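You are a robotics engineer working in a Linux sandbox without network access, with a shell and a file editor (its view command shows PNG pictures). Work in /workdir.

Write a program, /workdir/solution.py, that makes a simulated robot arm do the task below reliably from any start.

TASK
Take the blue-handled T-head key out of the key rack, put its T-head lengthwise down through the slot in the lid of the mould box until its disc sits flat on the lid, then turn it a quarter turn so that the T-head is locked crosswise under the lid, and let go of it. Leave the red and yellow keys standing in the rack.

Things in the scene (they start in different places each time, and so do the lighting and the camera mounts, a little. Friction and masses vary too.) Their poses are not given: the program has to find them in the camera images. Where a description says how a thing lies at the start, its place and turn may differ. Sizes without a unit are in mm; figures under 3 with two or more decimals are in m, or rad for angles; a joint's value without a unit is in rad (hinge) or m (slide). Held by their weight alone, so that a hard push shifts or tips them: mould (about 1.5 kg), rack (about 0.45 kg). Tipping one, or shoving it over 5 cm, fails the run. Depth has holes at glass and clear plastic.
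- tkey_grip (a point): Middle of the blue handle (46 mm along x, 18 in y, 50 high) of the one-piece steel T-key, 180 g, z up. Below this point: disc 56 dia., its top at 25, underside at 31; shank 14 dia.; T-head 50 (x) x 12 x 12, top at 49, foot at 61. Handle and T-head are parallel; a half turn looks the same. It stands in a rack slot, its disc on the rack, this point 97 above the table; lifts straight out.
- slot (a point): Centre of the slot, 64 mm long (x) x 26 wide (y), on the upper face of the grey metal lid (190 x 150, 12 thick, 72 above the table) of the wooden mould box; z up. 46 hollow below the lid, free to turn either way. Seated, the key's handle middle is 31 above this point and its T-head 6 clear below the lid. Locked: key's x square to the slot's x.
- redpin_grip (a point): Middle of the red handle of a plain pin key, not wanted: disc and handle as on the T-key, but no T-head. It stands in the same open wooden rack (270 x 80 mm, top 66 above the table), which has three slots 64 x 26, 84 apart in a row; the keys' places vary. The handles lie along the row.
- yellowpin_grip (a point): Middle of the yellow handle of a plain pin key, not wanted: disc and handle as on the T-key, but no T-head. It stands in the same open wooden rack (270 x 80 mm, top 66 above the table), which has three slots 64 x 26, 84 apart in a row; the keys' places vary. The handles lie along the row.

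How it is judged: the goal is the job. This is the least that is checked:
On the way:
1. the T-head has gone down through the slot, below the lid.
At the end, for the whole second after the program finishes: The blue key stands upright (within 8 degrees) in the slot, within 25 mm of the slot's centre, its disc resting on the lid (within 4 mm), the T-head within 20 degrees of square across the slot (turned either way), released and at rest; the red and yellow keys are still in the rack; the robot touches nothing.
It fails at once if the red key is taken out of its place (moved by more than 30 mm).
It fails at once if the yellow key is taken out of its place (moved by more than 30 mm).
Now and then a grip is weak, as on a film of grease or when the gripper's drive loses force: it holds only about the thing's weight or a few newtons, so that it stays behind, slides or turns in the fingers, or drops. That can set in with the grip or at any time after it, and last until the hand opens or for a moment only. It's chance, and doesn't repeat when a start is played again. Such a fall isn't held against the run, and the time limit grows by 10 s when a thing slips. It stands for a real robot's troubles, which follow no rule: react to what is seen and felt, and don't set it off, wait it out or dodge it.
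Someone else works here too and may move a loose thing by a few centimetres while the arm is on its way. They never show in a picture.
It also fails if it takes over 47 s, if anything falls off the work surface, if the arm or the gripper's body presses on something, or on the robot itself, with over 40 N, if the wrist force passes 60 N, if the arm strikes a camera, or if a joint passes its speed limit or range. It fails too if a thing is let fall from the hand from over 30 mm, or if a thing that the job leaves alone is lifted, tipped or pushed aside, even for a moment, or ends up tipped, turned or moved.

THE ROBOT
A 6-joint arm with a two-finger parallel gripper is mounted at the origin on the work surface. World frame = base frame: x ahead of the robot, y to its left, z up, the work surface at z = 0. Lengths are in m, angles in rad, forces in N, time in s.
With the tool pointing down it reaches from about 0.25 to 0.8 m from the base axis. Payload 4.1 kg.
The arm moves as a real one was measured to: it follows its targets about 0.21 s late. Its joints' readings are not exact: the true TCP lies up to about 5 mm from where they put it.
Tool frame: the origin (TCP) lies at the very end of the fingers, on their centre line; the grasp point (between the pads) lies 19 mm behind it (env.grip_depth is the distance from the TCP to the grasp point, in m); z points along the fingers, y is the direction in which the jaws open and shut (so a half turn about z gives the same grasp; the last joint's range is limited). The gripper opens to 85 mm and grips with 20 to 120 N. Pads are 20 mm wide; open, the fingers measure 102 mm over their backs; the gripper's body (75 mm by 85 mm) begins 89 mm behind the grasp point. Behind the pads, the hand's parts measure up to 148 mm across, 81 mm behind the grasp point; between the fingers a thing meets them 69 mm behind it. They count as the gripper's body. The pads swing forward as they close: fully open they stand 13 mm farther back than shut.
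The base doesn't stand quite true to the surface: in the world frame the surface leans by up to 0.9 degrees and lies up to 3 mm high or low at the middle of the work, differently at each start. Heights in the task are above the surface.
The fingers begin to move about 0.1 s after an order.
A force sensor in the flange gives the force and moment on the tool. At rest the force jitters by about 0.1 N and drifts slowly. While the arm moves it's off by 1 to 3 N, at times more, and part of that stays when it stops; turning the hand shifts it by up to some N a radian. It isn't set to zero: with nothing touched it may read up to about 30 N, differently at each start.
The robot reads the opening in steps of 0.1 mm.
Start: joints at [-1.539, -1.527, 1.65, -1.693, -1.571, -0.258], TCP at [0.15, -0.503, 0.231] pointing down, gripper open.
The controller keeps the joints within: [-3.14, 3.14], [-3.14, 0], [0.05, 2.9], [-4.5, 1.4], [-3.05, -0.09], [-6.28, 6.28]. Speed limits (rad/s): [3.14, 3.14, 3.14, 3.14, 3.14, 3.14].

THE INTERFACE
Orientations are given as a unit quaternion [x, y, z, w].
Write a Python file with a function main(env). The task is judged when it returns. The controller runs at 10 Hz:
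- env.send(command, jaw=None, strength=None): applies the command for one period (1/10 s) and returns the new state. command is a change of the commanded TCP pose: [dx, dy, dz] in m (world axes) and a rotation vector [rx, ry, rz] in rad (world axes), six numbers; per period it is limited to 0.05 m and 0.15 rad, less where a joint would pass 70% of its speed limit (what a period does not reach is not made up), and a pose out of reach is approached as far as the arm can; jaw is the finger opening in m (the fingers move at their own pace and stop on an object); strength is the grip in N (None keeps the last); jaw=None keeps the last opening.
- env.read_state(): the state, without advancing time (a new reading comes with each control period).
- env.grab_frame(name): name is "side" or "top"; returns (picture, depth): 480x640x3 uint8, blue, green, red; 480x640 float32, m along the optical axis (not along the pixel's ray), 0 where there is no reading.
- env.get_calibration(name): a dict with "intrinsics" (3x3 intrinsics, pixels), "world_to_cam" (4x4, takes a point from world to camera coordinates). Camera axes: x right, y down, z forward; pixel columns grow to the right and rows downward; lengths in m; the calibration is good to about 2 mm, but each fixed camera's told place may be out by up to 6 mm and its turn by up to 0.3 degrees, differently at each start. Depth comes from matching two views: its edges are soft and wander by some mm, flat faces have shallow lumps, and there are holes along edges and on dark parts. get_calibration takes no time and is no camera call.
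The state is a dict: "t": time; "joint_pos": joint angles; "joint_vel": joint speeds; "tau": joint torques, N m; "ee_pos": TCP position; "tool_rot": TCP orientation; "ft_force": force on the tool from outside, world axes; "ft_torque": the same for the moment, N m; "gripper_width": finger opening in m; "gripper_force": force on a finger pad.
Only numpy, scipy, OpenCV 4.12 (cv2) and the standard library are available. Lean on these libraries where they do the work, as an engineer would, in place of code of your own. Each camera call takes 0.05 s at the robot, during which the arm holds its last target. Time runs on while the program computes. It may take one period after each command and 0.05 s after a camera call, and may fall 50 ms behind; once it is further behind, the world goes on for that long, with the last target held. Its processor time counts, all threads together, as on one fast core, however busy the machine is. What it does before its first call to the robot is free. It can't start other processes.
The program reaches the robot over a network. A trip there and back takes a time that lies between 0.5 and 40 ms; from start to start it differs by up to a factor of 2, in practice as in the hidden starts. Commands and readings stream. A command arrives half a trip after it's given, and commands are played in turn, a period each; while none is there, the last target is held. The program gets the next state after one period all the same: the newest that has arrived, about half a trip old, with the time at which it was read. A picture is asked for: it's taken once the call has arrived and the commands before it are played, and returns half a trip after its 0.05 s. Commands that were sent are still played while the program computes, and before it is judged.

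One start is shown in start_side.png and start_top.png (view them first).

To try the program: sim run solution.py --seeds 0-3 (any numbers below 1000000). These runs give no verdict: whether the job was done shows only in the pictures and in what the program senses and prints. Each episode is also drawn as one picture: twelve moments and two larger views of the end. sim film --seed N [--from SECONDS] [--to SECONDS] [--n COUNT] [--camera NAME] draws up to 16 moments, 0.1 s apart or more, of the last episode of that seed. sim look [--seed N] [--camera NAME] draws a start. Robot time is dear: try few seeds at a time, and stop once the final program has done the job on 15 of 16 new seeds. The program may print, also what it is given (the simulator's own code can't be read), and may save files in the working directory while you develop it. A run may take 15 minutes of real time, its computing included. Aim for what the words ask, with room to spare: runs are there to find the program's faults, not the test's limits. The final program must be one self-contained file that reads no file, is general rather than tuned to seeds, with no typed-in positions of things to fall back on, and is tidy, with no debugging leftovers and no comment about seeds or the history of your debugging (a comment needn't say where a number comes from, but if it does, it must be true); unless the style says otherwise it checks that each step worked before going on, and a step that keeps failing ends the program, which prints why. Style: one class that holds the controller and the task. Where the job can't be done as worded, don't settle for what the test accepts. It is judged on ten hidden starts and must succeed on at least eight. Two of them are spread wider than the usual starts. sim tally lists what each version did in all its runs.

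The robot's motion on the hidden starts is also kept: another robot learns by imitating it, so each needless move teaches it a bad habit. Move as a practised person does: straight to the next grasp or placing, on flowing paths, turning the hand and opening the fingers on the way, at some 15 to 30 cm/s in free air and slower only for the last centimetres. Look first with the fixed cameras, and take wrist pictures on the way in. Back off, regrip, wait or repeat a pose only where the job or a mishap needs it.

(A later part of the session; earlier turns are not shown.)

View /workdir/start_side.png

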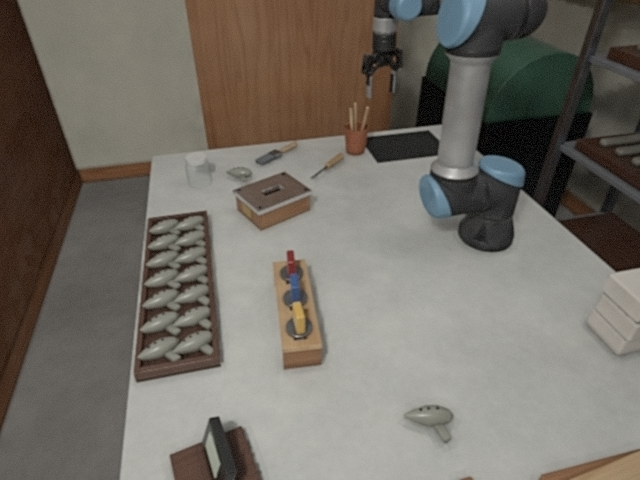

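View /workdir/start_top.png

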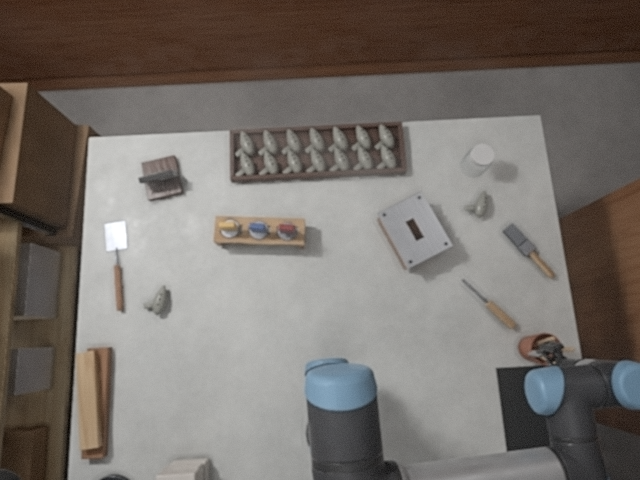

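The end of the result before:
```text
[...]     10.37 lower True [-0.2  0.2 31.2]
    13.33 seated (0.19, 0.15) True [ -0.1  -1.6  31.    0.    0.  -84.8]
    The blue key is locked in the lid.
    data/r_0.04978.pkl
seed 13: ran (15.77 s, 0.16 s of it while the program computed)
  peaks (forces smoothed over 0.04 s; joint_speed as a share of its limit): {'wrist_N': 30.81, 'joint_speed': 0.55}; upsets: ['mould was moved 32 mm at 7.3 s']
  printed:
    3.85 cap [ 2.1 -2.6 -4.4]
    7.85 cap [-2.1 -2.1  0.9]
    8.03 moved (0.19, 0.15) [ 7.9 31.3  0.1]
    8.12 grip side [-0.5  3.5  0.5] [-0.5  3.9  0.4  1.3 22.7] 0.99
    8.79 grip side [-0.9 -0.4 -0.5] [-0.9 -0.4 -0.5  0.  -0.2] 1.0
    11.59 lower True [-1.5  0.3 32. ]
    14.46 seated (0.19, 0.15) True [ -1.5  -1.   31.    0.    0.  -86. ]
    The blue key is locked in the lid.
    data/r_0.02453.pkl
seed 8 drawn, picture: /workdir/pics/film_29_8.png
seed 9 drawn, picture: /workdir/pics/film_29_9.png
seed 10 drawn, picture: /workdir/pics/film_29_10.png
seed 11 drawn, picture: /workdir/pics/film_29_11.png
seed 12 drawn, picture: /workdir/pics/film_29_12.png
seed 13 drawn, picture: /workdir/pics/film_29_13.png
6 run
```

View /workdir/pics/film_29_11.png

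```bash
cd /workdir; cat > t7.py <<'E'
exec(open('rl.py').read())
T=[];U=[];W=[]
for f in('04686','04050','00689','00515','04978','02453'):
    d,k=load(f);v=view(k,7);H=k.in_scene(v.tcp);print(k.handle_scorer(v)((H@k.grip)[None])*100);U.append(ovk(v,[H@k.grip],half=26)[:, :])
    v=view(k,8);k.track_plate(k.lid,[v]);g=k.lid.pose@upright((0,0),KEY_SEAT,np.pi/2);T.append(ovk(v,[g]))
    print(k.handle_pixels(v).sum())
    v.picture=np.dstack([blueness(v.picture)*200]*2+[k.handle_pixels(v)*200]).astype('uint8');W.append(ovk(v,[g]))
sheet(U+T+W)
d,k=load('02453');log(d,7.5,15)
E
python3 t7.py
```

View /workdir/a.png

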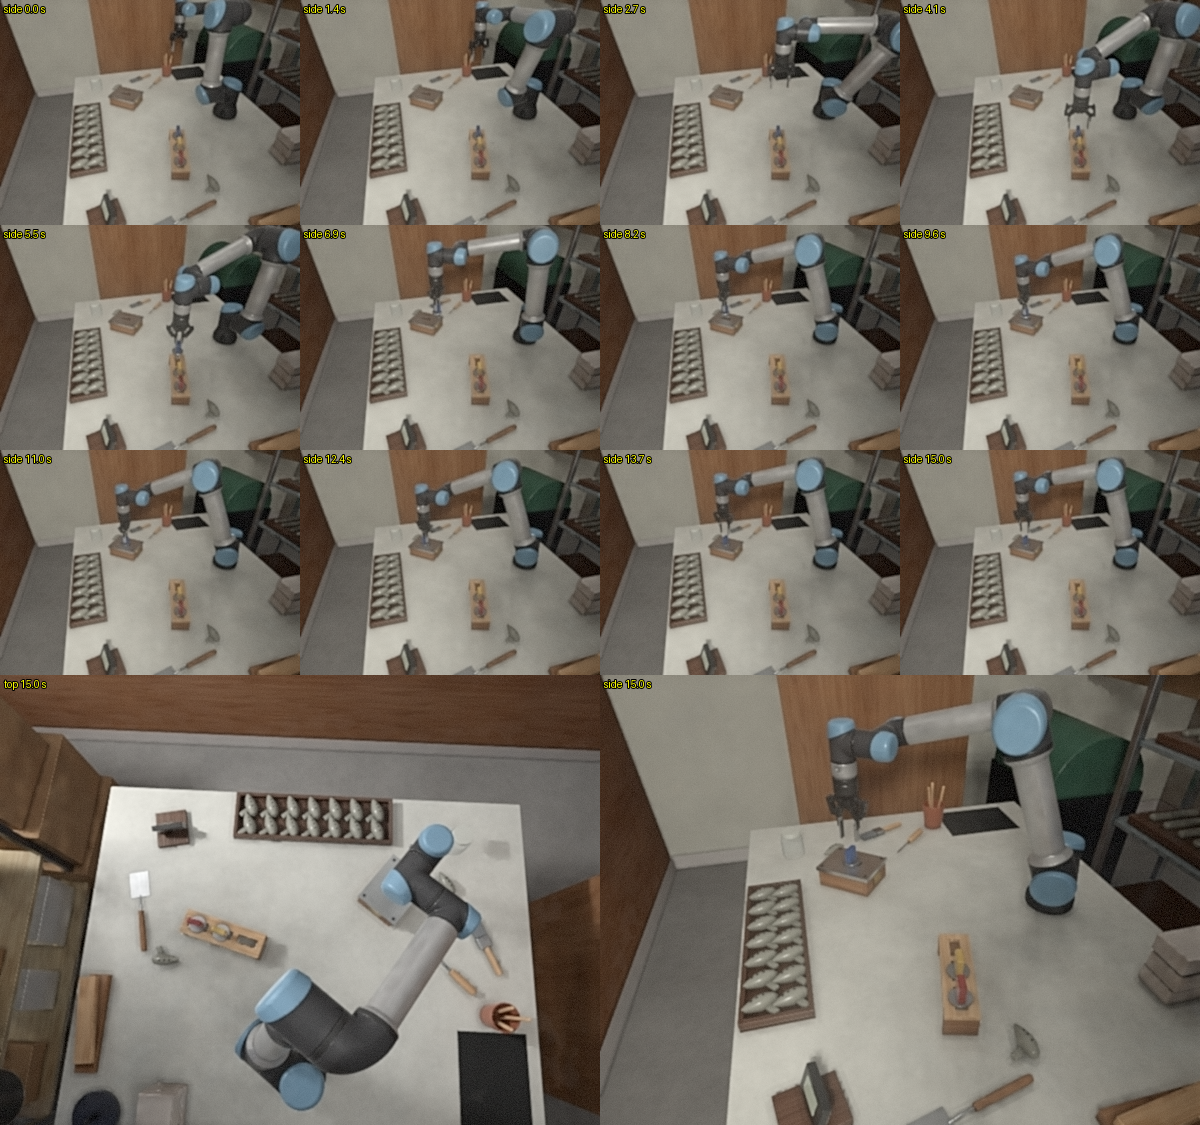

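```text
[3.8]
0
[11.2]
132
[4.6]
55
[11.1]
96
[9.4]
82
[9.3]
105
7.58 [  3.4 -24.2  -4.2] [456.9  37.  204.8] [ 0.4 -1.8 -0.7] [ -8.    9.5 -39.9] 0.0 15.7 60.8
7.68 [  2.8 -20.3  -8.3] [460.4  12.2 202.9] [ 1.  -0.1 -1. ] [-13.4   8.9 -41.4] 0.0 15.7 60.8
7.78 [  1.9 -13.9 -12.3] [463.5 -11.  198.3] [ 1.9 -1.2  0.5] [-18.5   8.4 -42.8] 0.0 15.7 60.8
7.95 [  0.1  -7.1 -12.7] [466.8 -39.1 185.6] [ 1.7 -2.1 -0.8] [-20.6   9.6 -44.8] 0.0 15.7 60.8
8.12 [-3.1 -5.2 -2.5] [467.7 -52.9 172.6] [ 1.1 -1.2 -1.1] [-12.3   9.  -43.4] 0.0 15.7 60.8
8.22 [-4.2 -6.3 -5.3] [466.7 -57.7 168.1] [ 1.6 -0.9 -1. ] [ -8.7   7.  -44.1] 0.0 15.7 60.8
8.32 [-4.6 -6.  -6.6] [464.3 -62.9 163.9] [ 1.8 -0.5 -0.9] [ -8.5   8.5 -44.4] 0.0 15.7 60.8
8.43 [-3.8 -4.4 -7.6] [460.8 -68.6 158.7] [ 1.8 -0.5 -0.6] [-10.8   9.8 -43.7] 0.0 15.7 60.8
8.53 [-2.3 -2.5 -6.8] [456.9 -73.9 152.4] [ 1.1 -1.6 -0.8] [-12.3  13.  -42.6] 0.0 15.7 60.8
8.62 [-1.  -1.1 -5.2] [453.5 -78.1 145.6] [ 1.5 -1.8 -0.6] [-13.1  13.9 -41.3] 0.0 15.7 60.8
8.79 [-0.3 -0.3 -4. ] [450.1 -81.9 136.4] [ 1.1 -1.1 -0.7] [-11.2  14.1 -43.3] 0.0 15.7 60.8
8.89 [-0.2 -0.1 -3.1] [449.3 -82.8 132.7] [ 0.2 -1.6 -0.6] [-11.   12.  -42.4] 0.0 15.7 60.8
8.99 [-0.1 -0.  -2. ] [448.9 -83.3 129.3] [ 1.  -1.8 -1. ] [-10.1  11.9 -43.4] 0.0 15.7 60.8
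9.09 [ 0.   0.  -1.2] [448.6 -83.5 126.4] [ 1.  -1.2 -1. ] [ -9.9  12.6 -43.3] 0.0 15.7 60.8
9.19 [ 0.   0.  -1.2] [448.5 -83.6 124.3] [ 0.9 -1.2 -1.2] [-10.1  11.  -42.4] 0.0 15.7 60.8
9.29 [ 0.   0.  -1.2] [448.4 -83.6 122.7] [ 0.9 -1.6 -1.1] [ -9.6  11.6 -41.3] 0.0 15.7 60.8
9.39 [ 0.   0.  -1.2] [448.4 -83.6 121.3] [ 0.8 -1.6 -1.4] [-10.5   9.8 -42.4] 0.0 15.7 60.8
9.49 [ 0.   0.  -1.2] [448.4 -83.6 120.1] [ 1.  -1.3 -1. ] [ -9.9  11.3 -42.3] 0.0 15.7 60.8
9.59 [ 0.   0.  -1.2] [448.4 -83.6 118.8] [ 1.2 -1.3 -0.8] [ -9.6  11.  -42.4] 0.0 15.7 60.8
9.69 [ 0.   0.  -1.2] [448.4 -83.6 117.6] [ 1.5 -1.7 -0.3] [ -9.2  12.9 -42.7] 0.0 15.7 60.8
9.79 [ 0.   0.  -1.2] [448.4 -83.6 116.4] [ 1.5 -1.4 -0.1] [ -9.7  12.2 -42.1] 0.0 15.7 60.8
9.89 [ 0.   0.  -1.2] [448.4 -83.6 115.2] [ 1.7 -1.4 -0.3] [ -9.5  12.7 -43.2] 0.0 15.7 60.8
9.99 [ 0.   0.  -1.2] [448.4 -83.6 114. ] [ 1.1 -1.4 -0.4] [ -8.9  12.5 -42.8] 0.0 15.7 60.8
10.09 [ 0.   0.  -1.2] [448.4 -83.6 112.8] [ 1.3 -1.3 -0.8] [ -9.9  11.2 -42.9] 0.0 15.7 60.8
10.19 [ 0.   0.  -1.2] [448.4 -83.6 111.6] [ 1.1 -1.1 -0.9] [ -9.9  11.  -42.9] 0.0 15.7 60.8
10.29 [ 0.   0.  -1.2] [448.4 -83.6 110.4] [ 1.1 -1.  -0.6] [-10.3  11.3 -43.4] 0.0 15.7 60.8
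10.39 [ 0.   0.  -2.6] [448.4 -83.6 109.2] [ 1.1 -1.5 -0.4] [ -9.   12.1 -42.5] 0.0 15.7 60.8
10.49 [ 0.   0.  -2.6] [448.4 -83.6 107.5] [ 1.2 -1.7 -0.3] [ -9.3  11.9 -42. ] 0.0 15.7 60.8
10.59 [ 0.   0.  -2.6] [448.4 -83.6 105.3] [ 1.4 -2.1 -0.3] [ -9.4  12.4 -41.8] 0.0 15.7 60.8
10.69 [ 0.   0.  -2.6] [448.4 -83.6 102.9] [ 1.5 -1.5 -0.5] [ -9.5  11.6 -42.7] 0.0 15.7 60.8
10.79 [ 0.   0.  -2.6] [448.4 -83.6 100.3] [ 1.4 -1.4 -1.5] [-10.    9.9 -42.7] 0.0 15.7 60.8
10.89 [ 0.   0.  -2.6] [448.4 -83.6  97.7] [ 1.3 -1.2 -0.9] [-10.1  10.7 -43.9] 0.0 15.7 60.8
10.99 [ 0.   0.  -2.6] [448.4 -83.6  95. ] [ 1.  -1.3 -0.7] [ -9.1  12.  -43. ] 0.0 15.7 60.8
11.09 [ 0.   0.  -1.2] [448.4 -83.6  92.4] [ 0.9 -0.9 -0.8] [-10.1  10.6 -43.3] 0.0 15.7 60.8
11.19 [ 0.   0.  -1.2] [448.4 -83.6  90.3] [ 1.3 -1.5 -0.9] [ -9.4  11.7 -41.7] 0.0 15.7 60.8
11.29 [ 0.   0.  -1.2] [448.4 -83.6  88.6] [ 1.4 -0.7 -0.7] [ -9.2  11.1 -44.2] 0.0 15.7 60.8
11.39 [ 0.   0.  -1.2] [448.4 -83.6  87.3] [ 1.5 -1.3 -1. ] [ -9.8  11.1 -42.9] 0.0 15.7 60.8
11.49 [ 0.   0.  -1.2] [448.9 -83.9  86.7] [-2.6  0.8 21.1] [ 47.5 146.  -42.4] 0.0 15.8 63.3
11.59 [ 0.5 -0.2  5.5] [449.5 -84.2  86.6] [-4.7  1.4 32.5] [ 77.4 212.8 -42.3] 0.0 15.8 64.8
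11.69 [-0. -0. -0.] [449.2 -84.1  87. ] [ 0.9 -2.3  5.5] [-21.6  21.1 -39.2] 0.0 15.7 61.7
11.79 [-0. -0. -0.] [448.8 -83.8  87.6] [ 1.1 -1.6 -0.9] [ -9.2  11.8 -41.3] 0.0 15.7 61.0
11.89 [-0. -0. -0.] [448.8 -83.8  88.3] [ 1.7 -1.7 -1.5] [ -9.7   9.7 -40.9] 0.0 15.7 61.0
11.99 [-0. -0.  0.] [448.8 -83.9  88.6] [ 1.9 -1.7 -1.9] [ -9.3   9.5 -41. ] 0.0 15.7 61.0
12.09 [-0. -0.  0.] [448.8 -83.9  88.8] [ 0.7 -1.5 -1.7] [ -8.2   8.6 -38.7] 0.0 15.7 61.0
12.19 [-0. -0.  0.] [448.8 -83.9  88.8] [ 1.1 -0.6 -0.8] [ -6.3   8.7 -37.3] 0.0 15.7 61.0
12.29 [-0. -0.  0.] [448.8 -83.9  88.8] [ 0.4 -0.9 -0.8] [ -4.7   8.  -32.2] 0.0 15.7 61.0
12.39 [-0. -0.  0.] [448.8 -83.9  88.8] [ 0.1 -0.2 -1.1] [ -3.6   5.8 -28.9] 0.0 15.7 61.0
12.49 [-0. -0.  0.] [448.8 -83.9  88.9] [ 1.5  0.2 -1. ] [ -2.    4.6 -24.1] 0.0 15.7 61.0
12.59 [-0. -0.  0.] [448.8 -83.9  88.9] [ 0.7  0.  -1.8] [ -0.6   2.6 -16.4] 0.0 15.7 61.0
12.69 [-0. -0.  0.] [448.8 -83.9  88.9] [ 0.3  0.3 -0.8] [ 0.4  0.5 -8.5] 0.0 15.7 61.0
12.79 [-0. -0.  0.] [448.8 -83.9  88.9] [ 0.4  1.  -1.3] [ 2.5 -1.6  1.1] 0.0 15.7 61.0
12.89 [-0.  0.  0.] [448.8 -83.9  88.9] [ 0.8  1.3 -1.1] [ 3.2 -3.8  8.1] 0.0 15.7 61.0
12.99 [-0.  0.  0.] [448.8 -83.9  88.9] [ 0.9  2.  -1.1] [ 2.  -6.6 14.2] 0.0 15.7 61.0
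13.09 [-0.  0.  0.] [448.8 -83.9  88.9] [ 1.2  0.7 -0.7] [ 2.2 -8.4 21.9] 0.0 15.7 61.0
13.19 [-0.  0.  0.] [448.8 -83.9  88.8] [ 0.5  0.9 -0.7] [ 2.3 -9.6 26.9] 0.0 15.7 61.0
13.29 [-0.  0.  0.] [448.8 -83.9  88.9] [ 1.1  2.  -0.8] [  2.6 -10.5  30.9] 0.0 15.7 61.0
13.39 [0. 0. 0.] [448.8 -83.9  88.9] [ 1.1  1.7 -1.4] [  1.3 -12.3  33.5] 0.0 15.7 61.0
13.49 [0. 0. 0.] [448.8 -83.9  88.9] [ 1.   2.1 -1.1] [  2.1 -12.5  35.5] 0.048 15.7 61.0
13.59 [0. 0. 0.] [448.9 -83.9  88.9] [0.9 2.  0.2] [  2.2 -13.1  36.3] 0.048 26.7 0.0
13.69 [0. 0. 0.] [448.9 -83.9  88.9] [1.2 2.1 0.6] [  2.9 -13.2  36.5] 0.048 41.6 0.0
13.79 [ 0. -0.  5.] [448.8 -83.9  89. ] [1.1 2.1 0. ] [  2.3 -12.3  36.7] 0.048 48.0 0.0
13.89 [ 0.1 -0.  10. ] [448.8 -83.9  90.8] [ 1.1  2.  -0.3] [  0.9 -12.7  36.8] 0.048 48.0 0.0
13.99 [ 0.1 -0.1 15. ] [448.9 -83.9  96. ] [ 1.1  2.3 -0.9] [  0.5 -12.3  37.1] 0.048 48.0 0.0
14.09 [ 0.1 -0.1 13.5] [449.1 -84.  105.5] [ 0.8  2.1 -0.7] [ -0.4 -12.6  36. ] 0.048 48.0 0.0
14.19 [ 0.1 -0.  10.7] [449.4 -84.2 117.6] [ 1.   3.2 -0.6] [  0.7 -12.   37. ] 0.048 48.0 0.0
14.29 [ 0.1 -0.   7.8] [449.6 -84.3 129.7] [ 1.3  1.8 -1. ] [ -0.1 -13.1  35.7] 0.048 48.0 0.0
14.39 [ 0.  -0.   4.4] [449.7 -84.3 140. ] [ 2.3  2.  -0.2] [ -0.1 -12.8  35.4] 0.048 48.0 0.0
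```

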